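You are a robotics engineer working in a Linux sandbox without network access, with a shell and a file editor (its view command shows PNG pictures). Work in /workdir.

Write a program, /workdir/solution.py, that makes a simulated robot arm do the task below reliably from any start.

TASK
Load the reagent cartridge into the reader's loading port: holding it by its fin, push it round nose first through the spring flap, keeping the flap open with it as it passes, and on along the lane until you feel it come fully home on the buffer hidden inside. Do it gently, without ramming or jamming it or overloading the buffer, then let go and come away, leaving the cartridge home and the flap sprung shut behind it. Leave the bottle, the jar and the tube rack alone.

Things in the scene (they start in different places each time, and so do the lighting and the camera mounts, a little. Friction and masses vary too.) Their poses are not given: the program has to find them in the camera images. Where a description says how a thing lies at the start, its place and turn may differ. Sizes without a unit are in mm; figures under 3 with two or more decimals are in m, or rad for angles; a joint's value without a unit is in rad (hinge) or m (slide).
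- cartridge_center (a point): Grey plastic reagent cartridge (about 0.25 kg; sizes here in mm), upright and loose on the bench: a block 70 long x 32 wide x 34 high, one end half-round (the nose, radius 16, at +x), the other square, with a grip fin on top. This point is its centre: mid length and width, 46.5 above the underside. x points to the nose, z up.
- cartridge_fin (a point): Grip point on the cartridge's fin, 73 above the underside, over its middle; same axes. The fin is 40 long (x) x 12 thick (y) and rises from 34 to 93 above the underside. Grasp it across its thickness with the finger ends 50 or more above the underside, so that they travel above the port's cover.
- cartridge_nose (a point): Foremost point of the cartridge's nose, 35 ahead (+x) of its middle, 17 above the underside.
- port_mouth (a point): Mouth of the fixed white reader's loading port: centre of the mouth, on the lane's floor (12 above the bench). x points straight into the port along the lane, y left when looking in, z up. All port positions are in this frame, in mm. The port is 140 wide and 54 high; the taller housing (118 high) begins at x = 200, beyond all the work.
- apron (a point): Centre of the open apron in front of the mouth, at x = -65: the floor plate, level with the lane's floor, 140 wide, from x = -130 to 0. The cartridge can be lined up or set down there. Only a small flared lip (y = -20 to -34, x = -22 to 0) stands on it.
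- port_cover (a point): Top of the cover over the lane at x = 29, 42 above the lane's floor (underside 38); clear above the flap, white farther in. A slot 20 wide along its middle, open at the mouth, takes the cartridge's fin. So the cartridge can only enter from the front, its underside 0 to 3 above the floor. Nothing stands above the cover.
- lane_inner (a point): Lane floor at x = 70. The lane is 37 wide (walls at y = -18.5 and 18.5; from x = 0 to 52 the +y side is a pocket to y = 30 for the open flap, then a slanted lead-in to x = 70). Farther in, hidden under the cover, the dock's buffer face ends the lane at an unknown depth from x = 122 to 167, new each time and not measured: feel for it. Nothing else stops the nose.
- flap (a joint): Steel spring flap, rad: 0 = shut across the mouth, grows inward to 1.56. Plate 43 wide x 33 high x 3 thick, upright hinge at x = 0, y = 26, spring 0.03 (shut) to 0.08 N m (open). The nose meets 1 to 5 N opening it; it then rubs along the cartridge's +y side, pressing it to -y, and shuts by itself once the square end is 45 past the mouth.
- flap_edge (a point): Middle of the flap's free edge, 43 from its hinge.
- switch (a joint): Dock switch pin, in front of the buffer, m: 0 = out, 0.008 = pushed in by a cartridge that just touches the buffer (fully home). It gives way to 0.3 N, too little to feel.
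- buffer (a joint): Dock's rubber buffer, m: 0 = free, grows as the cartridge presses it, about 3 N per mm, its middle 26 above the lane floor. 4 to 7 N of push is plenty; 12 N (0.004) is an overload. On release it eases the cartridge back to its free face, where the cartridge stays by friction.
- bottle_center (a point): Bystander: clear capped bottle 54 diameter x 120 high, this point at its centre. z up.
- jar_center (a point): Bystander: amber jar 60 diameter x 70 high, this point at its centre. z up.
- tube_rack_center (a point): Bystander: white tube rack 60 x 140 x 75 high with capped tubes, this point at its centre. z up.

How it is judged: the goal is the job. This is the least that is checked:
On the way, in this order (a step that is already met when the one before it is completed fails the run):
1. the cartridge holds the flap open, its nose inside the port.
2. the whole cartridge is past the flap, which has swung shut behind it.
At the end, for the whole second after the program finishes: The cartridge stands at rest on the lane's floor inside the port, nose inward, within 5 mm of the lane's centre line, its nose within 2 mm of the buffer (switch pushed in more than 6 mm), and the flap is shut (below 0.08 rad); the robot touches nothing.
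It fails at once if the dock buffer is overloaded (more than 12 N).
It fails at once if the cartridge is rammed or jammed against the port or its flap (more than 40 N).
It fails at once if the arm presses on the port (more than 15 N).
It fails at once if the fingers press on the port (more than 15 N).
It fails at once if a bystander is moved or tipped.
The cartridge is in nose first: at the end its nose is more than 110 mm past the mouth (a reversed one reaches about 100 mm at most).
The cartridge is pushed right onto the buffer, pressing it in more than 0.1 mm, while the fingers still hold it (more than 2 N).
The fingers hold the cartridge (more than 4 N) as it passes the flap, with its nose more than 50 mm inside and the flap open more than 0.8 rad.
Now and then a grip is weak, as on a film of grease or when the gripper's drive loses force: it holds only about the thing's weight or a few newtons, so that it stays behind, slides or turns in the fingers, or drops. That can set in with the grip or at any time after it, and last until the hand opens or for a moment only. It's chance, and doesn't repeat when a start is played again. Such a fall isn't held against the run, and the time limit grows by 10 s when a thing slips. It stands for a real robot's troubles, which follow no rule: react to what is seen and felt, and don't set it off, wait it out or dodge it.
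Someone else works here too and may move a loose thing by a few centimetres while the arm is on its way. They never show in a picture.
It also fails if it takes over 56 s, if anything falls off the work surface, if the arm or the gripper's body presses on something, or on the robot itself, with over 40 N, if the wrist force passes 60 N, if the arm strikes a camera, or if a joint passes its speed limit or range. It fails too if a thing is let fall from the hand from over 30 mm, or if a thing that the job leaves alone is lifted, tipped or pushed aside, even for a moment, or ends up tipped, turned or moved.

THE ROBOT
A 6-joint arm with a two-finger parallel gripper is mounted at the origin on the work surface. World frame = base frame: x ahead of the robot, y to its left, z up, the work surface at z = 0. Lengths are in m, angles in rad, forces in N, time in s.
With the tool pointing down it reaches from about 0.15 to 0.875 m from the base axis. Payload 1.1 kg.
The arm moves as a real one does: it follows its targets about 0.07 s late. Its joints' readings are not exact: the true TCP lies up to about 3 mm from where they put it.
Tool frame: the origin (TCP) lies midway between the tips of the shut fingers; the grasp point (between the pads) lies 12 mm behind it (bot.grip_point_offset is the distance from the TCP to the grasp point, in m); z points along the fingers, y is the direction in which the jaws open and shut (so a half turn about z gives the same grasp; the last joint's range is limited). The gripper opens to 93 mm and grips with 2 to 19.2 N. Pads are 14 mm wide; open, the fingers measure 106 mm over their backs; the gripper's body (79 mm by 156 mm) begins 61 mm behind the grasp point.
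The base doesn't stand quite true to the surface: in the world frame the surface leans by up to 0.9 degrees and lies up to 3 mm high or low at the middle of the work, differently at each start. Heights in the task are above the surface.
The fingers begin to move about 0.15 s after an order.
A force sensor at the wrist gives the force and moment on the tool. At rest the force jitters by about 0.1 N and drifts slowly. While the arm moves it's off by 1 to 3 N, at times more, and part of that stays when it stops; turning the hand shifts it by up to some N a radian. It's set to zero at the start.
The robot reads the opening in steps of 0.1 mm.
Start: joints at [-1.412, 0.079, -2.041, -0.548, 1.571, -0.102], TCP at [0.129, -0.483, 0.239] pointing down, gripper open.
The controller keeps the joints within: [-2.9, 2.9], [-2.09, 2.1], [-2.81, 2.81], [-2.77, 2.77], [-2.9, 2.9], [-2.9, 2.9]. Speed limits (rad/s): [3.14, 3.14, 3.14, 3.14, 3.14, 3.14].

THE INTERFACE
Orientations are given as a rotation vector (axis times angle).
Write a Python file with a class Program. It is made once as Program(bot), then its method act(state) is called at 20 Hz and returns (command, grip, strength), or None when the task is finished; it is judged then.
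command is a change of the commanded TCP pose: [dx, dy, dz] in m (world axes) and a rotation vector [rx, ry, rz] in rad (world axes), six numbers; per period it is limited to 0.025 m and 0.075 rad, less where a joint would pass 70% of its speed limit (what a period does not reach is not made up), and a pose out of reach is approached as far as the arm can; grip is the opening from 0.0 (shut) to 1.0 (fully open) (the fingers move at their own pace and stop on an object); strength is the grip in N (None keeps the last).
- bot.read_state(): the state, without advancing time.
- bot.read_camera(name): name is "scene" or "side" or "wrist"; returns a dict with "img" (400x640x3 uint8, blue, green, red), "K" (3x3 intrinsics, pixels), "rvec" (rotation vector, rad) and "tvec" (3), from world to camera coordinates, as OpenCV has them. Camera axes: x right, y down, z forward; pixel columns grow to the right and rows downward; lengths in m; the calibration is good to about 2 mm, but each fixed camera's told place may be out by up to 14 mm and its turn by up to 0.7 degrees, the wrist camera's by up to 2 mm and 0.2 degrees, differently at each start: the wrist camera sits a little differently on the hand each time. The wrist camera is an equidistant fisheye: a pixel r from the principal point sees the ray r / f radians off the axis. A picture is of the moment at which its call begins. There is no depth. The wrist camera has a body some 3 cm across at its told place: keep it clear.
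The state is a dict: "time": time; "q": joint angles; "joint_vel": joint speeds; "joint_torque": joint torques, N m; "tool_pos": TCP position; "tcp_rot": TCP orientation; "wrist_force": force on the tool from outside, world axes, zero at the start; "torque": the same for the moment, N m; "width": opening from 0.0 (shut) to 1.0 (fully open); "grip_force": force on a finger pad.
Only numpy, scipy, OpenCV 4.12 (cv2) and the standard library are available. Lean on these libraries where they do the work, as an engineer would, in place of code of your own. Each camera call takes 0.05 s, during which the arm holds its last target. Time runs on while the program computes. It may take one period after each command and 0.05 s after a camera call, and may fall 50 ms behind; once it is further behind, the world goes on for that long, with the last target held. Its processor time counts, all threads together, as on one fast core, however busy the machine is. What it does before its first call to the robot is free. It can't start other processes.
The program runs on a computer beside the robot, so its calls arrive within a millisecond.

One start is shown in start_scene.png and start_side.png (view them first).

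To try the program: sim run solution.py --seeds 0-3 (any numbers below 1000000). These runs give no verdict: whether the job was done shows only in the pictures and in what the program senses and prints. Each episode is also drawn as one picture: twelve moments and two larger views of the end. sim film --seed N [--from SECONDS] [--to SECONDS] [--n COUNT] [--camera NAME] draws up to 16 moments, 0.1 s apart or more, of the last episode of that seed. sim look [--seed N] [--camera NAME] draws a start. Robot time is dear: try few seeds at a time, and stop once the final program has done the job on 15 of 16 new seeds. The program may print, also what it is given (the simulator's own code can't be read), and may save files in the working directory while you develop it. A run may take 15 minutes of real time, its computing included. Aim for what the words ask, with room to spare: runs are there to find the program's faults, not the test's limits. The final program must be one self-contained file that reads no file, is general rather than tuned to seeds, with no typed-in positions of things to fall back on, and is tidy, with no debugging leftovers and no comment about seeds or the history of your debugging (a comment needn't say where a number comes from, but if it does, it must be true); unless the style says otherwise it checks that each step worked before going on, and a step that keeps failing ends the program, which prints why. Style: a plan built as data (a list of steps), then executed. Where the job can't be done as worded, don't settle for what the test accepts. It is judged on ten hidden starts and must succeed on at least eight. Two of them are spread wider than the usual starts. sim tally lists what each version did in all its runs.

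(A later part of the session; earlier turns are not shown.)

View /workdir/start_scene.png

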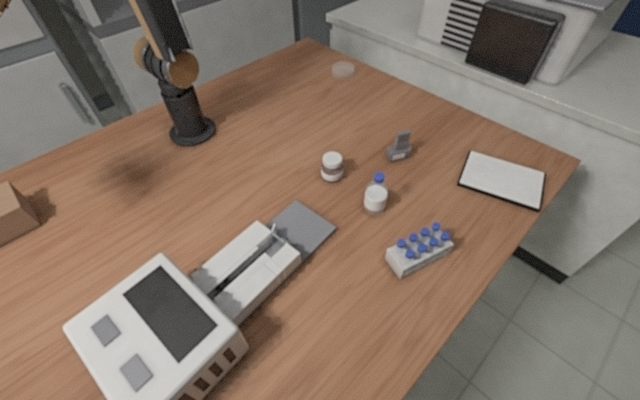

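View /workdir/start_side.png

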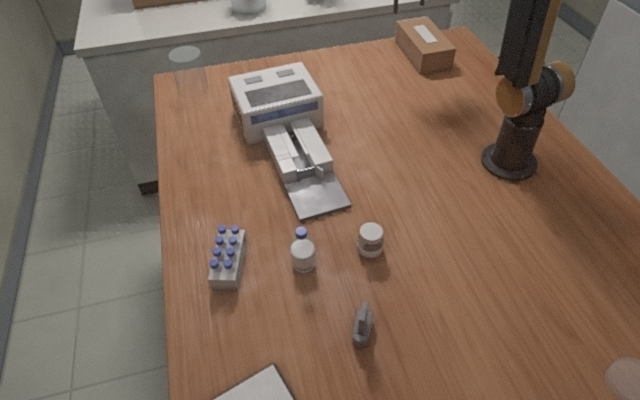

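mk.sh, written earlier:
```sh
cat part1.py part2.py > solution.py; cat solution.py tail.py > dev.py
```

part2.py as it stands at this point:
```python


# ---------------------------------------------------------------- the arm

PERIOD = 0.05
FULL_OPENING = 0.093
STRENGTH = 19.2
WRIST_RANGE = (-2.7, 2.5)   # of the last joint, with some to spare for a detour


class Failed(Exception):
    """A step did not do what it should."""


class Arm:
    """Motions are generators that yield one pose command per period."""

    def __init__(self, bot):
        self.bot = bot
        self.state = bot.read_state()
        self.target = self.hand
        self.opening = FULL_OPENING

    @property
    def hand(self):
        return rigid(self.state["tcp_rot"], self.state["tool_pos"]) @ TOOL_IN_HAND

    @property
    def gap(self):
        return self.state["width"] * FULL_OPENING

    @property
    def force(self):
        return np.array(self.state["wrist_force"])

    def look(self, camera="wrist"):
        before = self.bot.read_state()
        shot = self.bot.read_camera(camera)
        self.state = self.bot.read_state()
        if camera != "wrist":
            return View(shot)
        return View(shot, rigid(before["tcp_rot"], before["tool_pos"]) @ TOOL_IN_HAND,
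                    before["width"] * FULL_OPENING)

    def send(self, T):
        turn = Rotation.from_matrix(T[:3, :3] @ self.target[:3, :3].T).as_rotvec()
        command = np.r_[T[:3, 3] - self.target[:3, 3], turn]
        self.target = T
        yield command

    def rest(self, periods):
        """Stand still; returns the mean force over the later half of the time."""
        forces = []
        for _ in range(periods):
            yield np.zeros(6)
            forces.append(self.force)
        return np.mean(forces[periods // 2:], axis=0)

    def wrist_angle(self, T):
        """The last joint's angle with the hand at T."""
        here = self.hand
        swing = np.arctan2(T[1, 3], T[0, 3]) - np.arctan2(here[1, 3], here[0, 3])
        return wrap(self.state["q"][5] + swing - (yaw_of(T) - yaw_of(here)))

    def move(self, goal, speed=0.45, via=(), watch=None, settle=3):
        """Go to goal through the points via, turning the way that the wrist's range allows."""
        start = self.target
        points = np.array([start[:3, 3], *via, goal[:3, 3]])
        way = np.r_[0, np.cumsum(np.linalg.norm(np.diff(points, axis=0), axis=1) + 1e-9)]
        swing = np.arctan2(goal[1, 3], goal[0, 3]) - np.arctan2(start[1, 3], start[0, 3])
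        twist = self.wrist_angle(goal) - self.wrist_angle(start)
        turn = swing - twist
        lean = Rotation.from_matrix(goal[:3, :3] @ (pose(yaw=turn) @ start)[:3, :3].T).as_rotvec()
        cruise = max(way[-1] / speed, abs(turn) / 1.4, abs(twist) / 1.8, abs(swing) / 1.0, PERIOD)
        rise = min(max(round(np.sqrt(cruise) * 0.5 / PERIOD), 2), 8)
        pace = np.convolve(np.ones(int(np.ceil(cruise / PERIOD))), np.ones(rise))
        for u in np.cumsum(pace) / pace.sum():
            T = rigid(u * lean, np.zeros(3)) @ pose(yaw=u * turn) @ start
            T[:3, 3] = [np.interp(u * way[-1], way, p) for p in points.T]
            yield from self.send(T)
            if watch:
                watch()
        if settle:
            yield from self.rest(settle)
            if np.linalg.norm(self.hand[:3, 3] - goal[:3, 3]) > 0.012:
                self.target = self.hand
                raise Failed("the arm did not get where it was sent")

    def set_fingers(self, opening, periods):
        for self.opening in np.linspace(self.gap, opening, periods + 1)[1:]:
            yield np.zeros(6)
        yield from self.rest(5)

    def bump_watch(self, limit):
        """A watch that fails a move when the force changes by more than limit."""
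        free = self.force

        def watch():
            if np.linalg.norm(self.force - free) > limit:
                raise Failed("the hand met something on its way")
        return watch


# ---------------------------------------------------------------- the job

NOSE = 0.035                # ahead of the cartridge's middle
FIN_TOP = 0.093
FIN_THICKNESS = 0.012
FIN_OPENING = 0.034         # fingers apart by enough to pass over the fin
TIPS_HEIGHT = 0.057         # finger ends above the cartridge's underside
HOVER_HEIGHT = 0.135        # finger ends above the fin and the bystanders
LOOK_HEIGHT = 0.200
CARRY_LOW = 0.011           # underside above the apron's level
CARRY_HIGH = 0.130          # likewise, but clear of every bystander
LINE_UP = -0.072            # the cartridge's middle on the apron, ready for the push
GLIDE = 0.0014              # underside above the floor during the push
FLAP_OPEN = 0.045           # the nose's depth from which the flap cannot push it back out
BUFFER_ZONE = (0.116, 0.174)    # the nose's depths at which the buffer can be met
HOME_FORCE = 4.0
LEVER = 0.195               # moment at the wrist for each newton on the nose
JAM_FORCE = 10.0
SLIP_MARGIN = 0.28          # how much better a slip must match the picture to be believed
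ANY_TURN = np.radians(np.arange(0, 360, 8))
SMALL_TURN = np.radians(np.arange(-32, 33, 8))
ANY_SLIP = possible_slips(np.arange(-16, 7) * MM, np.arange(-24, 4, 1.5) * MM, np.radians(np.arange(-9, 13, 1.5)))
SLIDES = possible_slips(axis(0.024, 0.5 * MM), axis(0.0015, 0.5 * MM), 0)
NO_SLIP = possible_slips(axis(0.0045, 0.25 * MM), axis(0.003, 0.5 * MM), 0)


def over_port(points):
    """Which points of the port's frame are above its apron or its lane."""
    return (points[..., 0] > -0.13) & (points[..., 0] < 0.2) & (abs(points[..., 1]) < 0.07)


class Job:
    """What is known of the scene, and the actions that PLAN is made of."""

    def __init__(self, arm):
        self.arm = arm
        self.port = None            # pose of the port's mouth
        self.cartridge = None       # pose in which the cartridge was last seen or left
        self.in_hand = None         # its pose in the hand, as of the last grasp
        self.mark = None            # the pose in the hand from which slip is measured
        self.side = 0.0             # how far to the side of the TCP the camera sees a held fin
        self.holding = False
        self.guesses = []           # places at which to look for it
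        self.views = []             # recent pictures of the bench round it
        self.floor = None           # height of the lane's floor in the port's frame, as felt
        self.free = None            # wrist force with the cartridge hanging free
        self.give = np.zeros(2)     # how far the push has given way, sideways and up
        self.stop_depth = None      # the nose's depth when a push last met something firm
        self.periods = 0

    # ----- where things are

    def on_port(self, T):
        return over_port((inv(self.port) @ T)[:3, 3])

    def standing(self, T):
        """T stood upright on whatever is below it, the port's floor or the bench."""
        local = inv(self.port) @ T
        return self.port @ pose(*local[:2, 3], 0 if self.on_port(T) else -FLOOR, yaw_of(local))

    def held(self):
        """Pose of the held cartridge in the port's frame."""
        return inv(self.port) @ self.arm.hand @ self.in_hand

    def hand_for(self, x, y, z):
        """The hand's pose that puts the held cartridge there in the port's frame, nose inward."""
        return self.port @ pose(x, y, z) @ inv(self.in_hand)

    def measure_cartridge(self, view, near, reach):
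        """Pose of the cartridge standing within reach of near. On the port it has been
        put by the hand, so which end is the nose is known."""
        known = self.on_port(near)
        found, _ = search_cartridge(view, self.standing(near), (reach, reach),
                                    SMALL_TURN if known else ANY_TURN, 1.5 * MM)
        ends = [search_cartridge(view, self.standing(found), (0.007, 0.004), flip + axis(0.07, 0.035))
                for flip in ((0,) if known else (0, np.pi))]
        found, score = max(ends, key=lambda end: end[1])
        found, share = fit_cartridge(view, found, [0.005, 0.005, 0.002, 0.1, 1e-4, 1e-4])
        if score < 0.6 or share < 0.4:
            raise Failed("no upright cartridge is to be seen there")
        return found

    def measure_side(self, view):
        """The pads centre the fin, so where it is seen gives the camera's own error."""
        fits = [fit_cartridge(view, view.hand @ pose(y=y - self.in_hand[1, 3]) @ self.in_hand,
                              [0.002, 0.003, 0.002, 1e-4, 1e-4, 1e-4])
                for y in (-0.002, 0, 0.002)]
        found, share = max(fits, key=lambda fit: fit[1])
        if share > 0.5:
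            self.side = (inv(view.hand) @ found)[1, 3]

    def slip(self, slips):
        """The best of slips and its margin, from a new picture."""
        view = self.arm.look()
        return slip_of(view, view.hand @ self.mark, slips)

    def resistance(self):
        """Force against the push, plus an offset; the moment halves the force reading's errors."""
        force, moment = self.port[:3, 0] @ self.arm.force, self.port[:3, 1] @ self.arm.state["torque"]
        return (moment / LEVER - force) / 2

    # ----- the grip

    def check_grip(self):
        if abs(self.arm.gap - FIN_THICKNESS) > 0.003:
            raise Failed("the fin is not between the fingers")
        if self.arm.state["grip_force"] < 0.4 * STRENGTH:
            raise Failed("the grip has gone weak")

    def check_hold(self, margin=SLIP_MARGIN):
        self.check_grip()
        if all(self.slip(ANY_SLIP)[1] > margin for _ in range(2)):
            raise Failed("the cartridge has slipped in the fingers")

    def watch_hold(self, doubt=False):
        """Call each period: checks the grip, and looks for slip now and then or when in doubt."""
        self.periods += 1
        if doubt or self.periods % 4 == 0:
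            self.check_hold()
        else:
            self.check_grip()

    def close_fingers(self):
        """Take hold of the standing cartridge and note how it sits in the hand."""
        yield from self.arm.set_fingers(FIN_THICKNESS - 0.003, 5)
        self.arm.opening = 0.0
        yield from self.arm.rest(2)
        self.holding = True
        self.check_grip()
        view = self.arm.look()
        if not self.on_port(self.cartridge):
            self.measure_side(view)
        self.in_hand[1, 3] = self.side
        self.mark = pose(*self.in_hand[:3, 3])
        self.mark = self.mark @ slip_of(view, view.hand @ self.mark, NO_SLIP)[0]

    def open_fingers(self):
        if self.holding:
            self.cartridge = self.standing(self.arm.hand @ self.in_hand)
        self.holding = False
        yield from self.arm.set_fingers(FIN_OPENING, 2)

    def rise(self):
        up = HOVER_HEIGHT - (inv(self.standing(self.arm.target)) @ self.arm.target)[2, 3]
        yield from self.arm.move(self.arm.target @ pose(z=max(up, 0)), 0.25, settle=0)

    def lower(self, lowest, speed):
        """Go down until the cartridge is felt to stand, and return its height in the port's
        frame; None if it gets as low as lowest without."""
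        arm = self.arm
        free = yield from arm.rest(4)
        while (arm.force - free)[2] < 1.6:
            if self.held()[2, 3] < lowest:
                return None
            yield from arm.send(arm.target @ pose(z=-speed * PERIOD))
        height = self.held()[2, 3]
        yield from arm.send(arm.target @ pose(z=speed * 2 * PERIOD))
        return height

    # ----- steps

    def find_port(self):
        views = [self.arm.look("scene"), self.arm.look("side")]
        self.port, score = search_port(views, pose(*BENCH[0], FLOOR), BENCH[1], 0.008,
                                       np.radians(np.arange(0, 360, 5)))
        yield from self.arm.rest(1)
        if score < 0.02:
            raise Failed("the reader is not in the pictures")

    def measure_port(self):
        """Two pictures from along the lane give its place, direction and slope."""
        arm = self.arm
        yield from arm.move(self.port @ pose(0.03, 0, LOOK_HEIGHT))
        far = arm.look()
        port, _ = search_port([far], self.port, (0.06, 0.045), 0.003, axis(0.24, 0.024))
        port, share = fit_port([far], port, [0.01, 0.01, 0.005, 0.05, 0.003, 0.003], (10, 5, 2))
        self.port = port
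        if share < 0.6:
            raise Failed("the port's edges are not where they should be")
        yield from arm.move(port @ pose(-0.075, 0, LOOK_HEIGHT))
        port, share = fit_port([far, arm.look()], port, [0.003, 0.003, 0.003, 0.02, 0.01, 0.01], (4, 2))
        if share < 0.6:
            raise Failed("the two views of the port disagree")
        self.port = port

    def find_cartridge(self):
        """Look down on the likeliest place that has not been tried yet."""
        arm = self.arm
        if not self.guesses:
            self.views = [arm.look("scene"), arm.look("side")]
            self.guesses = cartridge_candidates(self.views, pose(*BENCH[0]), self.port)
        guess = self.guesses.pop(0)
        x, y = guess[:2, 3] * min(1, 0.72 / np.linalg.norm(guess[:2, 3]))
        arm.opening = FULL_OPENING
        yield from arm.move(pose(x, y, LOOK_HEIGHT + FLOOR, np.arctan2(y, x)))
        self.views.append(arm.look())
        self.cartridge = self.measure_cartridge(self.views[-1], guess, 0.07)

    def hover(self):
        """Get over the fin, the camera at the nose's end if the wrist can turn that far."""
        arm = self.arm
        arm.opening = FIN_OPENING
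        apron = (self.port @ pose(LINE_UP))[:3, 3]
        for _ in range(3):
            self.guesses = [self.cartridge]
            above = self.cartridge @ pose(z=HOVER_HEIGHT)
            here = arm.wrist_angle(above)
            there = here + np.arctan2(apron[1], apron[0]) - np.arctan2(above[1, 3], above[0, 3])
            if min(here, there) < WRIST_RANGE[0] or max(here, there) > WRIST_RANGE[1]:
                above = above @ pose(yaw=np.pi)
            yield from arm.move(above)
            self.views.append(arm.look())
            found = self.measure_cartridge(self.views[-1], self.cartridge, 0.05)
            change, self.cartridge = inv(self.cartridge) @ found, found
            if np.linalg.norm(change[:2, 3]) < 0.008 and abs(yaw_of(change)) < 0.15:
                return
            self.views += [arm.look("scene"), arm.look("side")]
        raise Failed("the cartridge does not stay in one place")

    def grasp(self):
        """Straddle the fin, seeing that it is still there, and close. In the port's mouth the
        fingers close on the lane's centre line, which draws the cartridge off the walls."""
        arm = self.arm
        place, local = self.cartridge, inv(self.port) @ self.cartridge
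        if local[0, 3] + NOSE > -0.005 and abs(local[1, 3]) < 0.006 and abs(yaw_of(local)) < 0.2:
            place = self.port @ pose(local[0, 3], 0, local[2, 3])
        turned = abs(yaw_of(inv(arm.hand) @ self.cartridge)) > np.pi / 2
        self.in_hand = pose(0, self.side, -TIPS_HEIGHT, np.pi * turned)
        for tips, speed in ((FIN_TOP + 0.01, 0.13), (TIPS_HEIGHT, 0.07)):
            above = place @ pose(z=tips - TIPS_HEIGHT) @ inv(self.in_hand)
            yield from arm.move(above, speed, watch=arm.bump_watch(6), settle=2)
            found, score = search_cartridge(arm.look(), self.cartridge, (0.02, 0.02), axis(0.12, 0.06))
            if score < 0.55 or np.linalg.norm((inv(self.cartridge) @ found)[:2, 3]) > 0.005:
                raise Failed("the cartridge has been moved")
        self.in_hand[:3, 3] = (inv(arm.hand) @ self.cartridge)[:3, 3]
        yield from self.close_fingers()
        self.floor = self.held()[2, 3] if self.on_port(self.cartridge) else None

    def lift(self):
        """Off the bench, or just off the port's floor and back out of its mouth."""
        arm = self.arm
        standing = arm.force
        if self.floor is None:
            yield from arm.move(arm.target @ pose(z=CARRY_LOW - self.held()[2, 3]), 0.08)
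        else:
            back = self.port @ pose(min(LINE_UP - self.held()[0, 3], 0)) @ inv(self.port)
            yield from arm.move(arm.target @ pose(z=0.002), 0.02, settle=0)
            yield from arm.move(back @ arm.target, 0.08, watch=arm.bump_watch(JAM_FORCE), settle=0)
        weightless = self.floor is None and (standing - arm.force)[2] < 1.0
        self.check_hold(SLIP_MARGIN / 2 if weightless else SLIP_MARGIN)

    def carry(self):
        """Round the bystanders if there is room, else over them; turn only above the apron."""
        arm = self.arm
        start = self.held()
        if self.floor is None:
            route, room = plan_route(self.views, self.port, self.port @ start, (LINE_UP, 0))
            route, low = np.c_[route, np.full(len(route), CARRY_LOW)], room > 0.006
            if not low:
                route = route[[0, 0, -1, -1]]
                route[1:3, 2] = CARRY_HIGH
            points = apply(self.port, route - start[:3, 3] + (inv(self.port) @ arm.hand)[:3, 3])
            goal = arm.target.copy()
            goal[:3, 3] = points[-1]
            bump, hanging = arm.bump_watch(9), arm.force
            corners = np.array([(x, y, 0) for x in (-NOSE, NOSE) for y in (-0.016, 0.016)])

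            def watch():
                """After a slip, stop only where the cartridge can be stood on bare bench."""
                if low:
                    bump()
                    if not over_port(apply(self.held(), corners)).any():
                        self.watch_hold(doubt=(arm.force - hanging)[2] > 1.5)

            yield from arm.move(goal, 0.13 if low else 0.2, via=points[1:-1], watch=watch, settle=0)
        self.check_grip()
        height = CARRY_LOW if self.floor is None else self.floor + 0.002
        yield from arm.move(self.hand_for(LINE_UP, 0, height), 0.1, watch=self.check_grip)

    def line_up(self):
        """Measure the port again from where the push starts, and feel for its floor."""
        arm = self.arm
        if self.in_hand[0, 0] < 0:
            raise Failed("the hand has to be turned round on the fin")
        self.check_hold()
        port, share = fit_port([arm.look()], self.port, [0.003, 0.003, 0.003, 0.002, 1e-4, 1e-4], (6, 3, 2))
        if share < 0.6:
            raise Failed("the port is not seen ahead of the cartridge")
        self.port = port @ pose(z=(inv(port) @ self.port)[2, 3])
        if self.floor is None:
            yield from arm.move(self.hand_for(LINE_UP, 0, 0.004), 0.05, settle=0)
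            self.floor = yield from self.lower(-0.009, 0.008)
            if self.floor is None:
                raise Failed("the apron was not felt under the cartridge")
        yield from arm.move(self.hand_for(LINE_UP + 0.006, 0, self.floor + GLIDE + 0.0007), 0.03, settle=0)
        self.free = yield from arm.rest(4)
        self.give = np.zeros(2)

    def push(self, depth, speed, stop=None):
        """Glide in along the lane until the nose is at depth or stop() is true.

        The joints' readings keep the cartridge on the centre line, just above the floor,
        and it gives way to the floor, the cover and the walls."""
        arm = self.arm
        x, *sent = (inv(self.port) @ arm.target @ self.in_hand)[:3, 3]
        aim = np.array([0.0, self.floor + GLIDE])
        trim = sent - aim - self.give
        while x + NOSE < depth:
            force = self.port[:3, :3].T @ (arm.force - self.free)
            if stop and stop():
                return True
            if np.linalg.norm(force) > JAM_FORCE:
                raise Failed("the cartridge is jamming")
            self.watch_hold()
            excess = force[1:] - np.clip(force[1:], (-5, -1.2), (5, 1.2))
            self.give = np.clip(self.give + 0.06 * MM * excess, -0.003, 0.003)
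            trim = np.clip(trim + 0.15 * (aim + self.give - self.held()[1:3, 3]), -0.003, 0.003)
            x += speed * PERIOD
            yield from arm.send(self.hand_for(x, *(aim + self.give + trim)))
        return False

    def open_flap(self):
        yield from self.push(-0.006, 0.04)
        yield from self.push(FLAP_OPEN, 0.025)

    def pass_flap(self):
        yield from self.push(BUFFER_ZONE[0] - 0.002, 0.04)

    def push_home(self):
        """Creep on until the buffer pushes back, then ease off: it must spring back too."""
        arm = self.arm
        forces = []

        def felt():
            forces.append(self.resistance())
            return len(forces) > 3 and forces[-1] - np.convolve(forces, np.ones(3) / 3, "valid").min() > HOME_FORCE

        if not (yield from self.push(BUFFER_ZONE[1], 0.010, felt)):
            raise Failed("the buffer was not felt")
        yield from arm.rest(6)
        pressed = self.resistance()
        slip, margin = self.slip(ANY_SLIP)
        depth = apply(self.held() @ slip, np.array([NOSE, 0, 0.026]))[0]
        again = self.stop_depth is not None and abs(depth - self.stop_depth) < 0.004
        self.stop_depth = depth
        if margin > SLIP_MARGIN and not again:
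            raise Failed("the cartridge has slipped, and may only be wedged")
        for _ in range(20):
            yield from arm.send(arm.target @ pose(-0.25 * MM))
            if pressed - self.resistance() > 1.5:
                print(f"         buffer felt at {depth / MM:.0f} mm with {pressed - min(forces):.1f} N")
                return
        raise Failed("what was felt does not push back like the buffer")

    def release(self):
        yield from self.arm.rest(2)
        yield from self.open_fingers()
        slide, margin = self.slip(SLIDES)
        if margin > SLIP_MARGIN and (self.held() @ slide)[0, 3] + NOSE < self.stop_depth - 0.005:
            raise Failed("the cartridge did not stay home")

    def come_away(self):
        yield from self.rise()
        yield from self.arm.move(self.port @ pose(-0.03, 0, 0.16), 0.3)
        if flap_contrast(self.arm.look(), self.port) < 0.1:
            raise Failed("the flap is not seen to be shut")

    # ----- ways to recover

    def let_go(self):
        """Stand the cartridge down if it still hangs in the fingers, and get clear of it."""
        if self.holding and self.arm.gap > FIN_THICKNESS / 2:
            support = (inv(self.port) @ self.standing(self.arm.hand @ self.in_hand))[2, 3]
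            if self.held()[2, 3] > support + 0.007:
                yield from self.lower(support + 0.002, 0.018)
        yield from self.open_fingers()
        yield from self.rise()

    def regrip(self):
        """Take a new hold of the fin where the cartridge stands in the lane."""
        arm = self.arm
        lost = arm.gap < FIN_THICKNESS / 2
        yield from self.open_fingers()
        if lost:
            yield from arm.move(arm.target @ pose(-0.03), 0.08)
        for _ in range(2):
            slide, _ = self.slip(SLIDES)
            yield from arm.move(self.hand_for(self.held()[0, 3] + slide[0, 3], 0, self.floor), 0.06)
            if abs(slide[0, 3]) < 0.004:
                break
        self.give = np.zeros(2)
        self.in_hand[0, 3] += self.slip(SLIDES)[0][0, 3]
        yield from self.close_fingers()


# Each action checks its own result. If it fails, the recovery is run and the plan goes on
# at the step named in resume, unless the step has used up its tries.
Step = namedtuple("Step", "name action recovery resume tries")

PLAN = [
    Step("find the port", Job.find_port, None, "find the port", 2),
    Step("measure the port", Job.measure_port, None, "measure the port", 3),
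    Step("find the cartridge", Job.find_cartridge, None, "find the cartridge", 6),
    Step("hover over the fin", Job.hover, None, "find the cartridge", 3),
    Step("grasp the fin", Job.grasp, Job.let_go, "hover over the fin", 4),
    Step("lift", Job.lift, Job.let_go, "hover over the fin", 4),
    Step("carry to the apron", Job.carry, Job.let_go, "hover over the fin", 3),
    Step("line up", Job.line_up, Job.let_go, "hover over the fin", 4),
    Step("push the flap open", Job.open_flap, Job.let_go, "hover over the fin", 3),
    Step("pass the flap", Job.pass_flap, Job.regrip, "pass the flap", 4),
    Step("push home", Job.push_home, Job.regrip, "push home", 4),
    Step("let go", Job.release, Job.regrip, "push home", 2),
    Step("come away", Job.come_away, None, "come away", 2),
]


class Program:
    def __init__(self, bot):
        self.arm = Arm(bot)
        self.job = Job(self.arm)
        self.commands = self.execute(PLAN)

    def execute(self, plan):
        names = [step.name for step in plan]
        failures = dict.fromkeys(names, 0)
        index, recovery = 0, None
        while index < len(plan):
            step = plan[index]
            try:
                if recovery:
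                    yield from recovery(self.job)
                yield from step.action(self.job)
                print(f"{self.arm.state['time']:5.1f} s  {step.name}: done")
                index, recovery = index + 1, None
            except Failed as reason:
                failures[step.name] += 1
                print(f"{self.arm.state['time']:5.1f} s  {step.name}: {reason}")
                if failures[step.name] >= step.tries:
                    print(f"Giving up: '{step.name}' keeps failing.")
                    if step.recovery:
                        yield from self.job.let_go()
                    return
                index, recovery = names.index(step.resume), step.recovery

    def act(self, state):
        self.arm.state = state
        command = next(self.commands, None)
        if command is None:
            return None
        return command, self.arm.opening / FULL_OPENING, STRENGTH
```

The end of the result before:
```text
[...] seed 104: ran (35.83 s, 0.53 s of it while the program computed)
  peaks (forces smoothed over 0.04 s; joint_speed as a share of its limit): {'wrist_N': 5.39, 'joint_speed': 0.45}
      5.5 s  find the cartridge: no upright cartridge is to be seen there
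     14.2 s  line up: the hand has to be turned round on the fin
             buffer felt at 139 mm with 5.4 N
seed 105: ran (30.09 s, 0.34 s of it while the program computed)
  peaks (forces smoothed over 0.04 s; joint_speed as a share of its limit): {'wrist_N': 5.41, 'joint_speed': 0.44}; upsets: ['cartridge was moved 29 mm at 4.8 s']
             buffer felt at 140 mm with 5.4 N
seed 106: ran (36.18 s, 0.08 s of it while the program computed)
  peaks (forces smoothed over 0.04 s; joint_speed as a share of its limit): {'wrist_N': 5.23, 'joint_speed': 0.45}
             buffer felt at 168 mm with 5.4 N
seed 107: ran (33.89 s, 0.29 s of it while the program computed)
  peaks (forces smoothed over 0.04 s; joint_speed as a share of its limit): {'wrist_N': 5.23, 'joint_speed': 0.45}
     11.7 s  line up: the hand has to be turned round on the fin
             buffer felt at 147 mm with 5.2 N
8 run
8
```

```bash
cd /workdir; cat > ends.py <<'E'
import sys,re,cv2,numpy as np
ims=[]
for f in sys.argv[1:]:
    for s,p in re.findall(r'seed (\d+) drawn, picture: (\S+)',open(f).read()):
        im=cv2.imread(p); e=np.hstack([im[675:975,190:410],cv2.resize(im[675:,600:],(400,300))]); cv2.putText(e,s,(5,20),0,.7,(0,255,255),2); ims.append(e)
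while len(ims)%3: ims.append(ims[0]*0)
cv2.imwrite('m.png',np.vstack([np.hstack(ims[i:i+3]) for i in range(0,len(ims),3)]))
E
python3 ends.py f1.txt; sed -i 's/BUFFER_ZONE = (0.116, 0.174)/BUFFER_ZONE = (0.116, 0.180)/' part2.py; sh mk.sh
```

View /workdir/m.png

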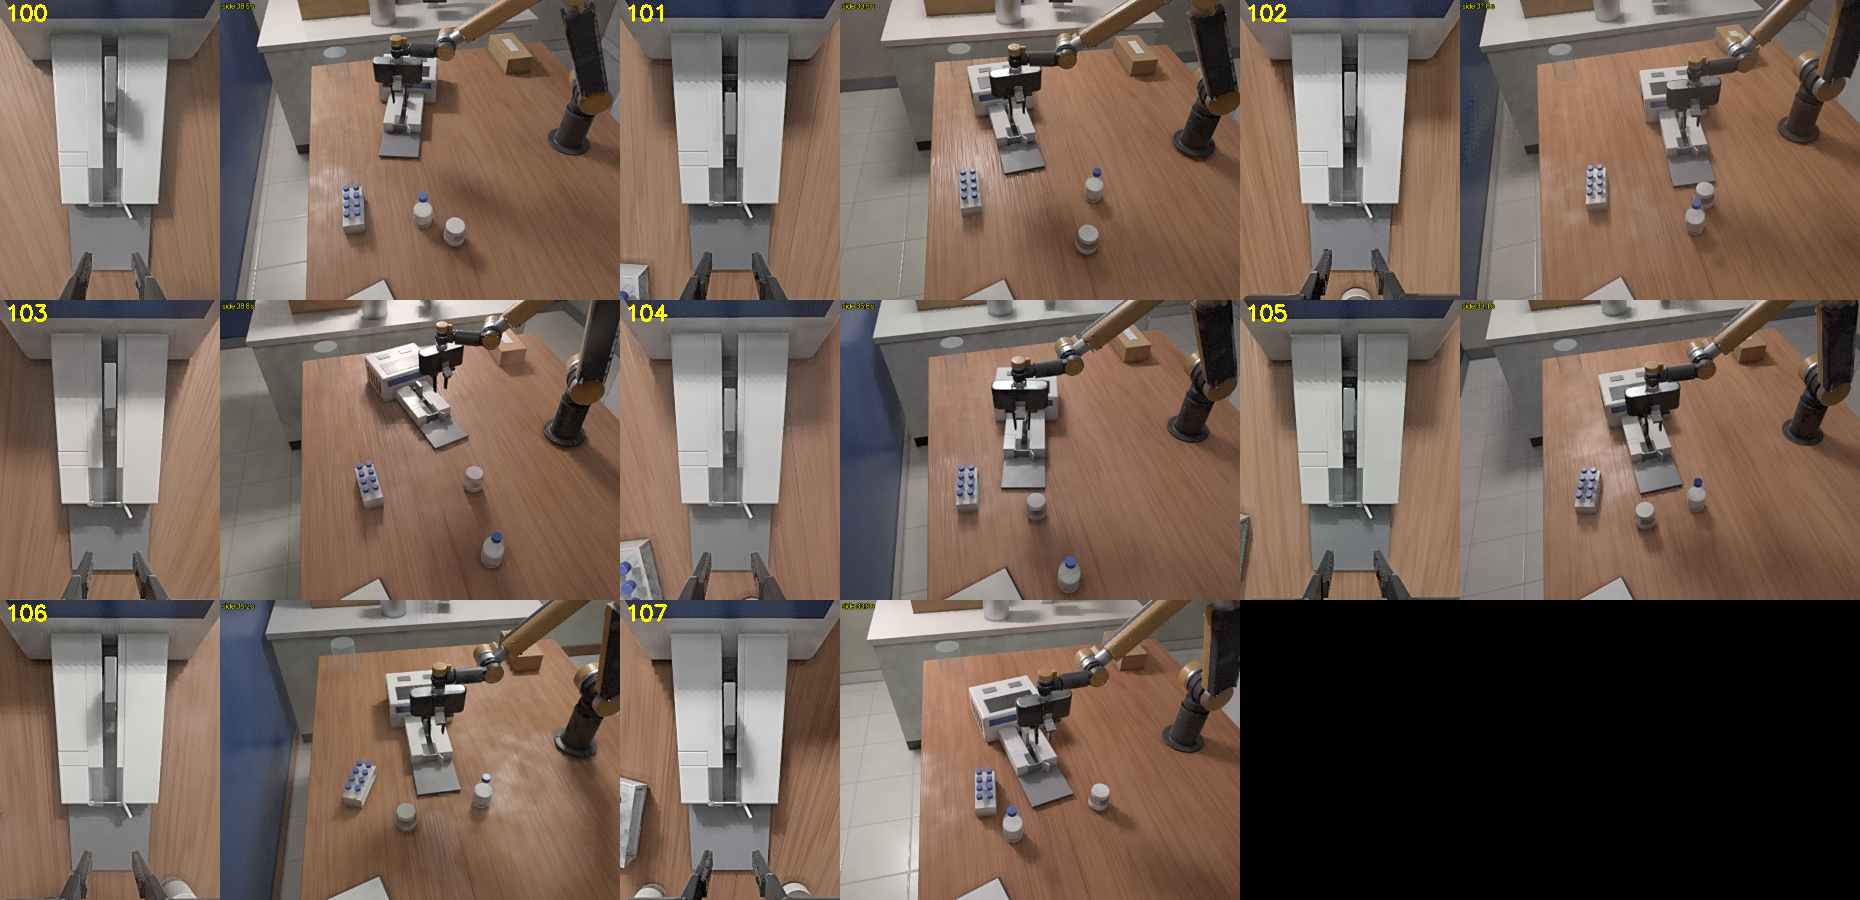

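```bash
cd /workdir; sim run solution.py --seeds 200-215 > f2.txt; grep -v -E ': done|printed|drawn' f2.txt | sed 's/peaks.*limit): //'; grep -c 'come away: done' f2.txt; python3 ends.py f2.txt
```

View /workdir/m.png

```text
seed 200: ran (31.78 s, 0.48 s of it while the program computed)
  {'wrist_N': 5.65, 'joint_speed': 0.44}
             buffer felt at 149 mm with 5.9 N
seed 201: ran (37.99 s, 0.49 s of it while the program computed)
  {'wrist_N': 5.5, 'joint_speed': 0.45}
      5.1 s  find the cartridge: no upright cartridge is to be seen there
     14.7 s  line up: the hand has to be turned round on the fin
             buffer felt at 152 mm with 5.3 N
seed 202: ran (34.24 s, 0.39 s of it while the program computed)
  {'wrist_N': 5.21, 'joint_speed': 0.45}
     13.2 s  line up: the hand has to be turned round on the fin
             buffer felt at 137 mm with 5.2 N
seed 203: ran (29.81 s, 0.46 s of it while the program computed)
  {'wrist_N': 5.41, 'joint_speed': 0.44}; upsets: ['cartridge was moved 23 mm at 5.8 s']
             buffer felt at 137 mm with 5.4 N
seed 204: ran (27.87 s, 0.12 s of it while the program computed)
  {'wrist_N': 5.79, 'joint_speed': 0.46}
             buffer felt at 124 mm with 5.6 N
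seed 205: ran (31.57 s, 0.32 s of it while the program computed)
  {'wrist_N': 5.66, 'joint_speed': 0.45}; upsets: ['cartridge was moved 21 mm at 4.4 s']
             buffer felt at 142 mm with 5.7 N
seed 206: ran (39.33 s, 0.42 s of it while the program computed)
  {'wrist_N': 5.43, 'joint_speed': 0.45}; upsets: ['cartridge was moved 22 mm at 5.8 s']
     11.4 s  lift: the cartridge has slipped in the fingers
             buffer felt at 164 mm with 5.7 N
seed 207: ran (32.42 s, 0.38 s of it while the program computed)
  {'wrist_N': 5.25, 'joint_speed': 0.45}; upsets: ['cartridge was moved 16 mm at 3.6 s']
             buffer felt at 162 mm with 5.4 N
seed 208: ran (32.05 s, 0.3 s of it while the program computed)
  {'wrist_N': 5.37, 'joint_speed': 0.43}
             buffer felt at 164 mm with 5.3 N
seed 209: ran (32.67 s, 0.17 s of it while the program computed)
  {'wrist_N': 5.21, 'joint_speed': 0.47}
     12.7 s  line up: the hand has to be turned round on the fin
             buffer felt at 128 mm with 5.1 N
seed 210: ran (31.26 s, 0.26 s of it while the program computed)
  {'wrist_N': 5.22, 'joint_speed': 0.45}; upsets: ['cartridge was moved 23 mm at 3.9 s']
     12.0 s  line up: the hand has to be turned round on the fin
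             buffer felt at 124 mm with 5.2 N
seed 211: ran (29.25 s, 0.25 s of it while the program computed)
  {'wrist_N': 5.29, 'joint_speed': 0.44}; upsets: ['cartridge was moved 22 mm at 4.7 s']
             buffer felt at 137 mm with 5.3 N
seed 212: ran (33.93 s, 0.12 s of it while the program computed)
  {'wrist_N': 5.43, 'joint_speed': 0.44}
      9.9 s  lift: the cartridge has slipped in the fingers
             buffer felt at 132 mm with 5.5 N
seed 213: ran (29.91 s, 0.06 s of it while the program computed)
  {'wrist_N': 5.43, 'joint_speed': 0.46}
             buffer felt at 141 mm with 6.0 N
seed 214: ran (36.06 s, 0.31 s of it while the program computed)
  {'wrist_N': 5.38, 'joint_speed': 0.46}; upsets: ['cartridge was moved 24 mm at 3.8 s']
     16.6 s  line up: the cartridge has slipped in the fingers
             buffer felt at 150 mm with 5.4 N
seed 215: ran (30.83 s, 0.28 s of it while the program computed)
  {'wrist_N': 5.64, 'joint_speed': 0.45}; upsets: ['cartridge was moved 25 mm at 3.9 s']
             buffer felt at 146 mm with 5.7 N
16 run
16
```

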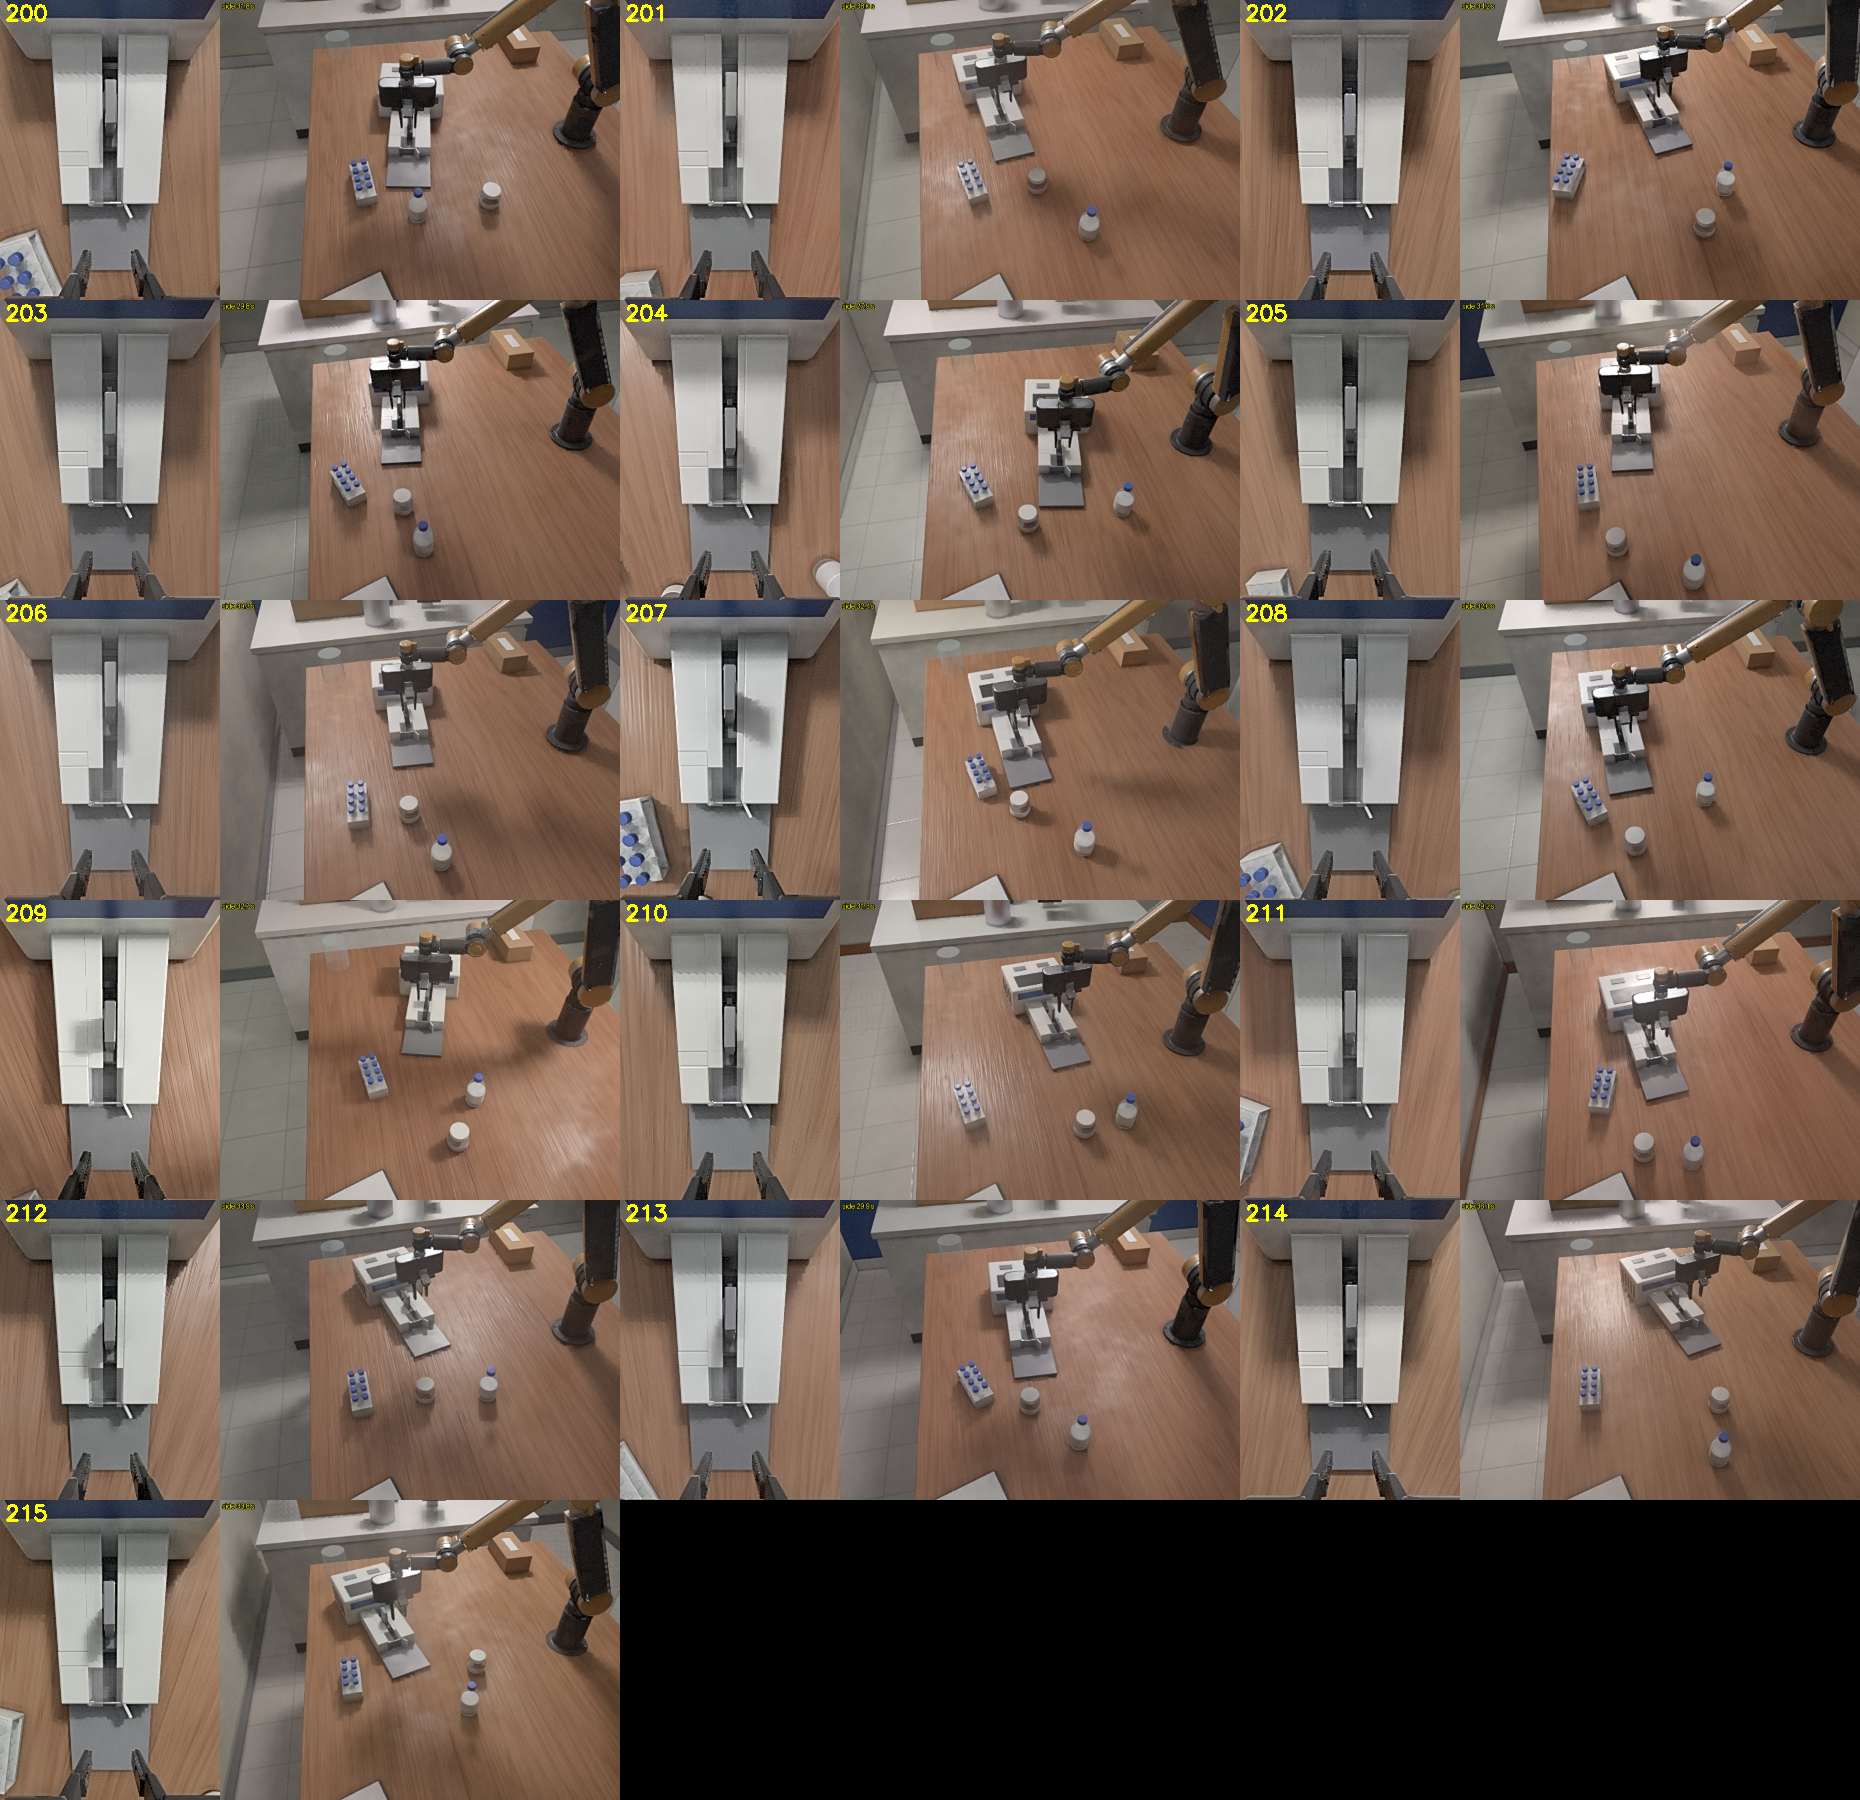

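```bash
cd /workdir; cat > chk.py <<'E'
import re,subprocess,cv2,numpy as np
t=open('f2.txt').read(); ims=[]; ds=[]
for m in re.finditer(r'seed (\d+): ran(.*?)come away',t,re.S):
    s=m[1]; T=float(re.findall(r'([\d.]+) s  line up: done',m[2])[-1])+1.6
    o=subprocess.run(f'sim film --seed {s} --from {T} --to {T+.1} --n 1 --camera wrist',shell=True,capture_output=True,text=True).stdout
    im=cv2.imread(re.search(r'picture: (\S+)',o)[1]); shp=im.shape
    e=cv2.resize(im[40:170,110:190],None,fx=2.8,fy=2.8,interpolation=cv2.INTER_CUBIC); cv2.putText(e,s,(5,20),0,.7,(0,255,255),2); ims.append(e)
    f=cv2.imread(re.search(rf'seed {s} drawn, picture: (\S+)',t)[1]); a,b=f[:225,:300],f[450:675,900:]
    ds.append(cv2.resize(np.dstack([cv2.cvtColor(k,cv2.COLOR_BGR2GRAY) for k in (a,a,b)])[40:175,130:242],None,fx=2,fy=2,interpolation=cv2.INTER_CUBIC))
print(shp)
cv2.imwrite('m.png',np.vstack([np.hstack(ims[:8]),np.hstack(ims[8:]),np.hstack(ds[:8]),np.hstack(ds[8:])]))
E
python3 chk.py; sim tally | tail -30
```

View /workdir/m.png

```text
(450, 1200, 3)
versions 1-5: 18 runs
version 6, dev.py: 8 runs, on seeds 3-10; peak wrist force 14 N, highest fall 1 mm, largest shift of a thing to be left alone 0 mm
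version 7, dev.py: 6 runs, on seeds 1,3,7,9-11; peak wrist force 6 N, highest fall 0 mm, largest shift of a thing to be left alone 0 mm
version 8, inj_A.py: 1 runs, on seeds 1; peak wrist force 5 N, highest fall 0 mm, largest shift of a thing to be left alone 0 mm
version 9, inj_B.py: 1 runs, on seeds 3; peak wrist force 6 N, highest fall 0 mm, largest shift of a thing to be left alone 0 mm
version 10, inj_C.py: 1 runs, on seeds 5; peak wrist force 5 N, highest fall 1 mm, largest shift of a thing to be left alone 0 mm
version 11, inj_D.py: 1 runs, on seeds 11; peak wrist force 5 N, highest fall 5 mm, largest shift of a thing to be left alone 0 mm
version 12, dev.py: 1 runs, on seeds 12; peak wrist force 6 N, highest fall 0 mm, largest shift of a thing to be left alone 0 mm
version 13, inj_D.py: 2 runs, on seeds 0,11; peak wrist force 11 N, highest fall 14 mm, largest shift of a thing to be left alone 0 mm
version 14, inj_E.py: 1 runs, on seeds 13; peak wrist force 11 N, highest fall 0 mm, largest shift of a thing to be left alone 0 mm
version 15, inj_E.py: 1 runs, on seeds 13; peak wrist force 6 N, highest fall 0 mm, largest shift of a thing to be left alone 0 mm
version 16, solution.py: 8 runs, on seeds 100-107; peak wrist force 6 N, highest fall 0 mm, largest shift of a thing to be left alone 0 mm
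version 17, solution.py as it stands: 16 runs, on seeds 200-215; peak wrist force 6 N, highest fall 1 mm, largest shift of a thing to be left alone 0 mm
```

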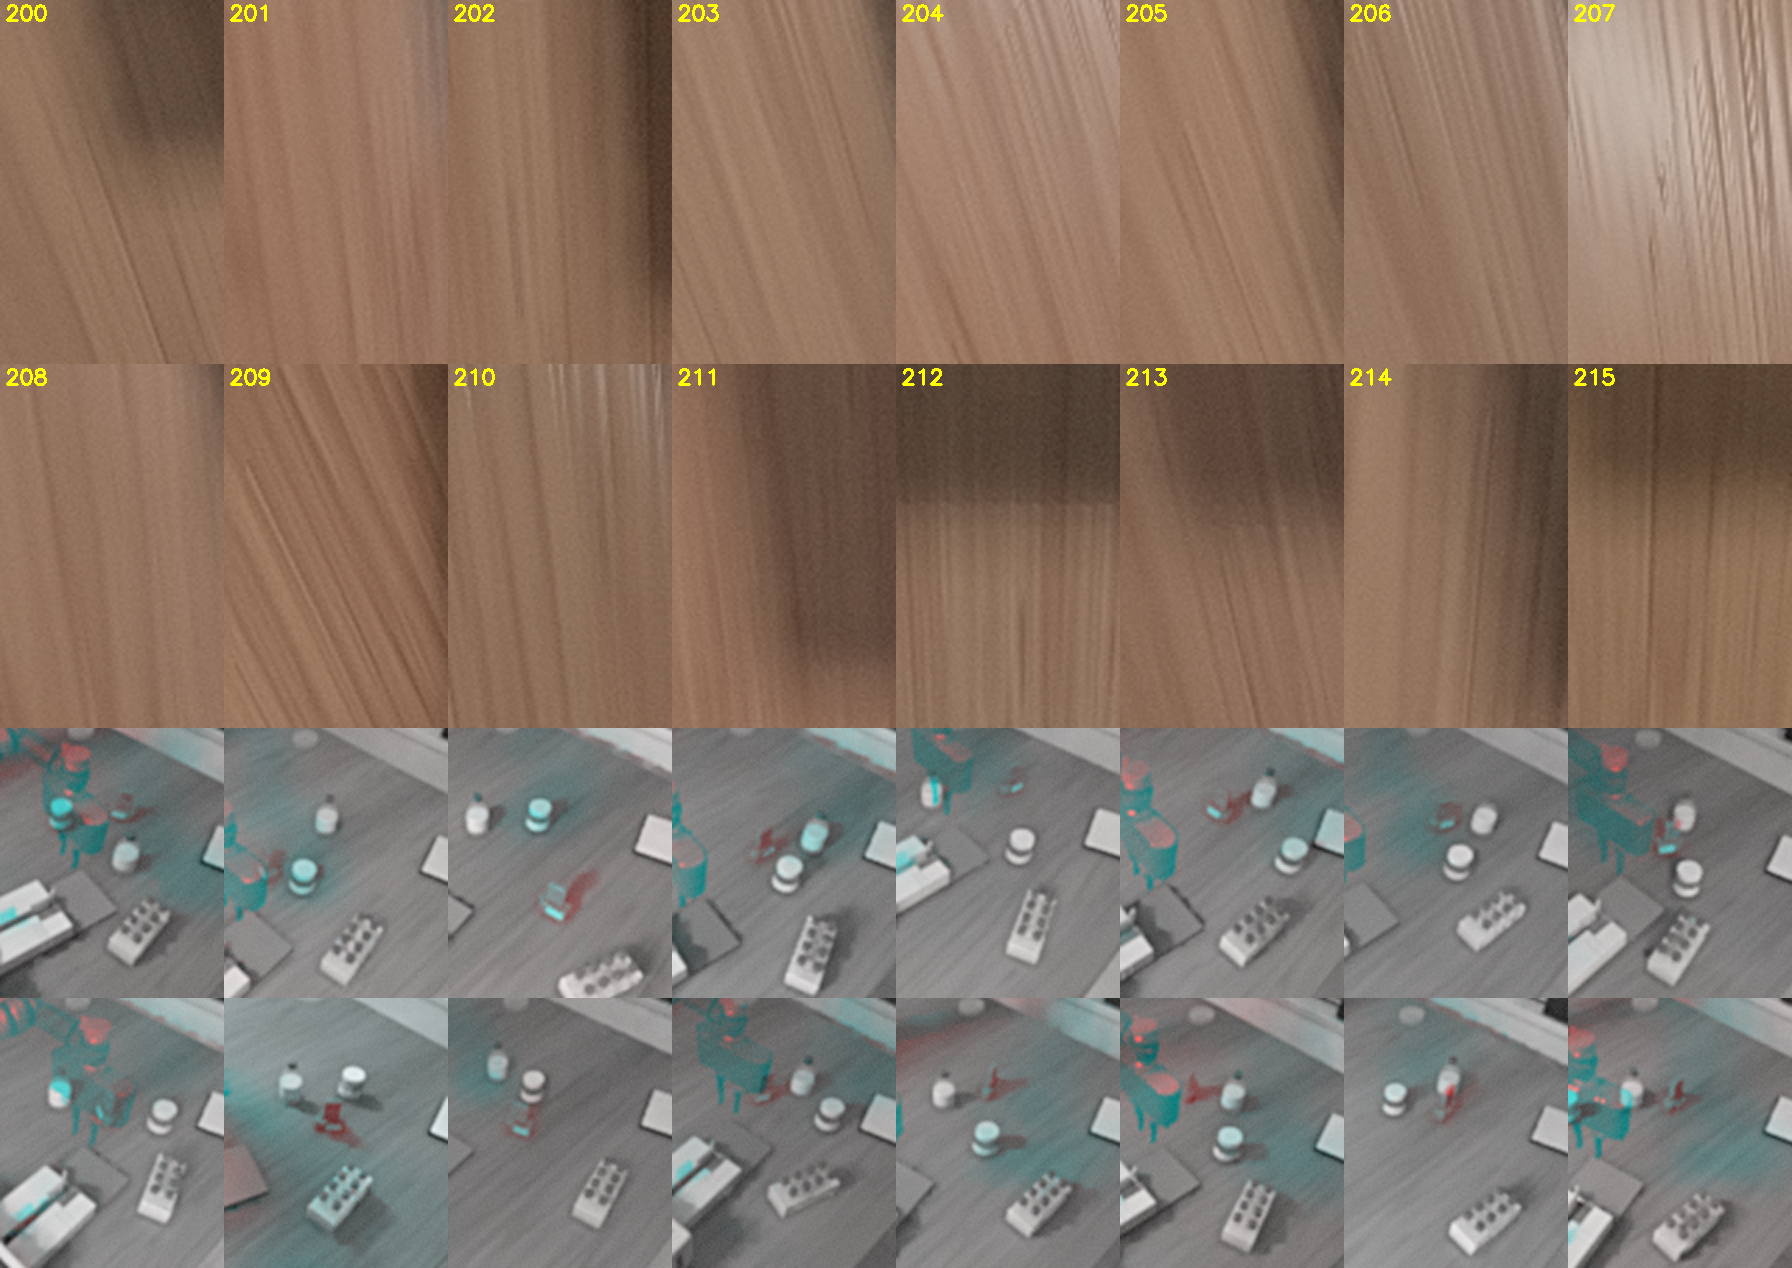

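```bash
cd /workdir; sed -i 's/im\[40:170,110:190\],None,fx=2.8,fy=2.8/im[170:300,260:340],None,fx=2.8,fy=2.8/; s/,np.hstack(ds\[:8\]),np.hstack(ds\[8:\])//' chk.py; python3 chk.py; grep -n -i -E 'seed|debug|pickle|open\(' solution.py; wc -l solution.py
```

View /workdir/m.png

```text
(450, 1200, 3)
986 solution.py
```

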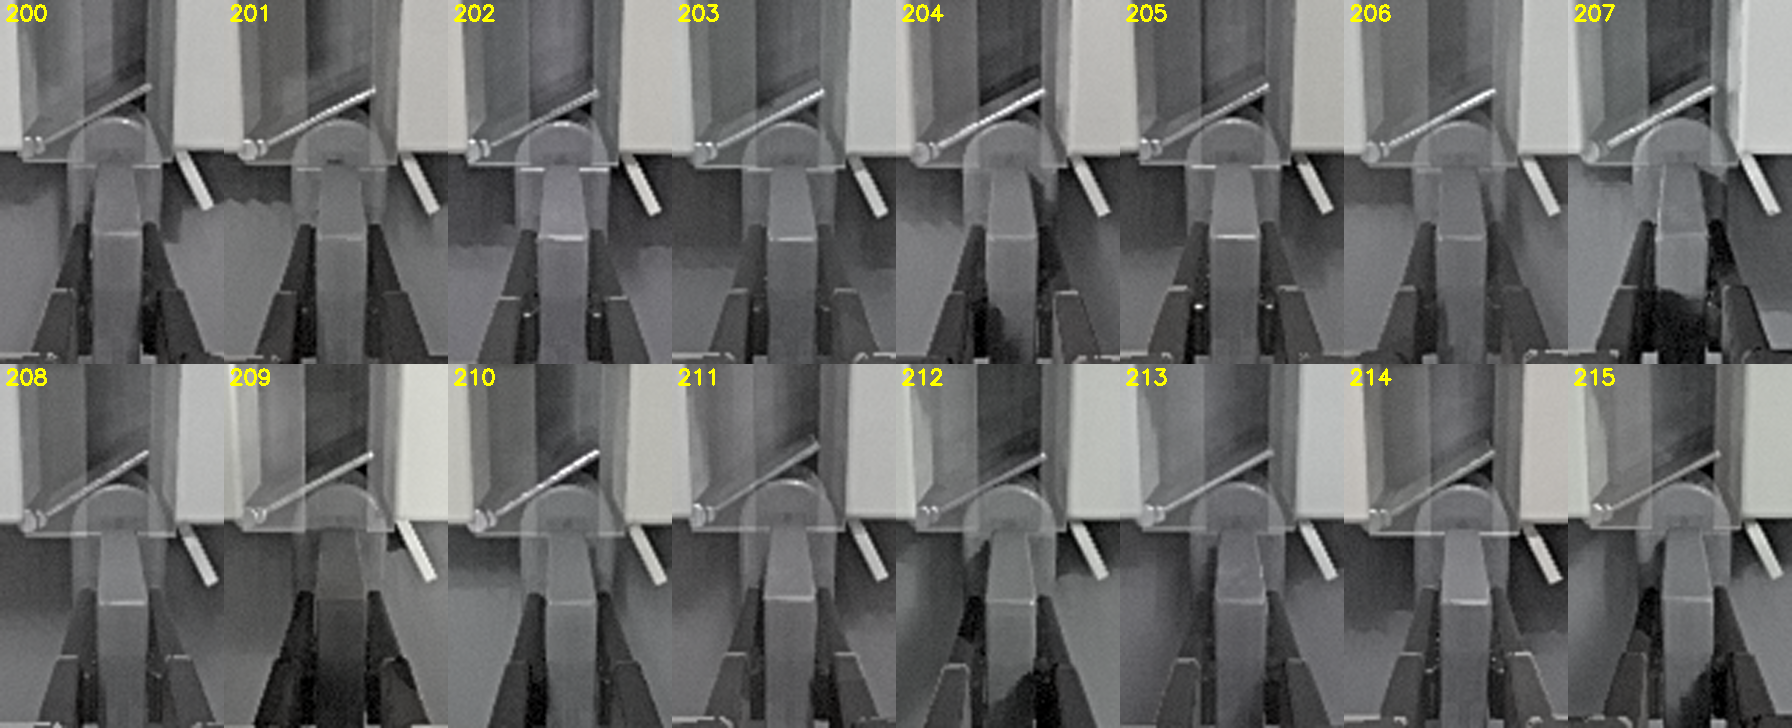

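```bash
cd /workdir; rm -rf log d s __pycache__ inj*.py probe*.py t[0-9].py tr.py fin.py chk.py ends.py dbg.py util.py tail.py dev.py part?.py mk.sh m*.png o?.txt; ls; python3 -c "import ast;ast.parse(open('solution.py').read())"
```

```text
f1.txt
f2.txt
pics
solution.py
start_scene.png
start_side.png
```

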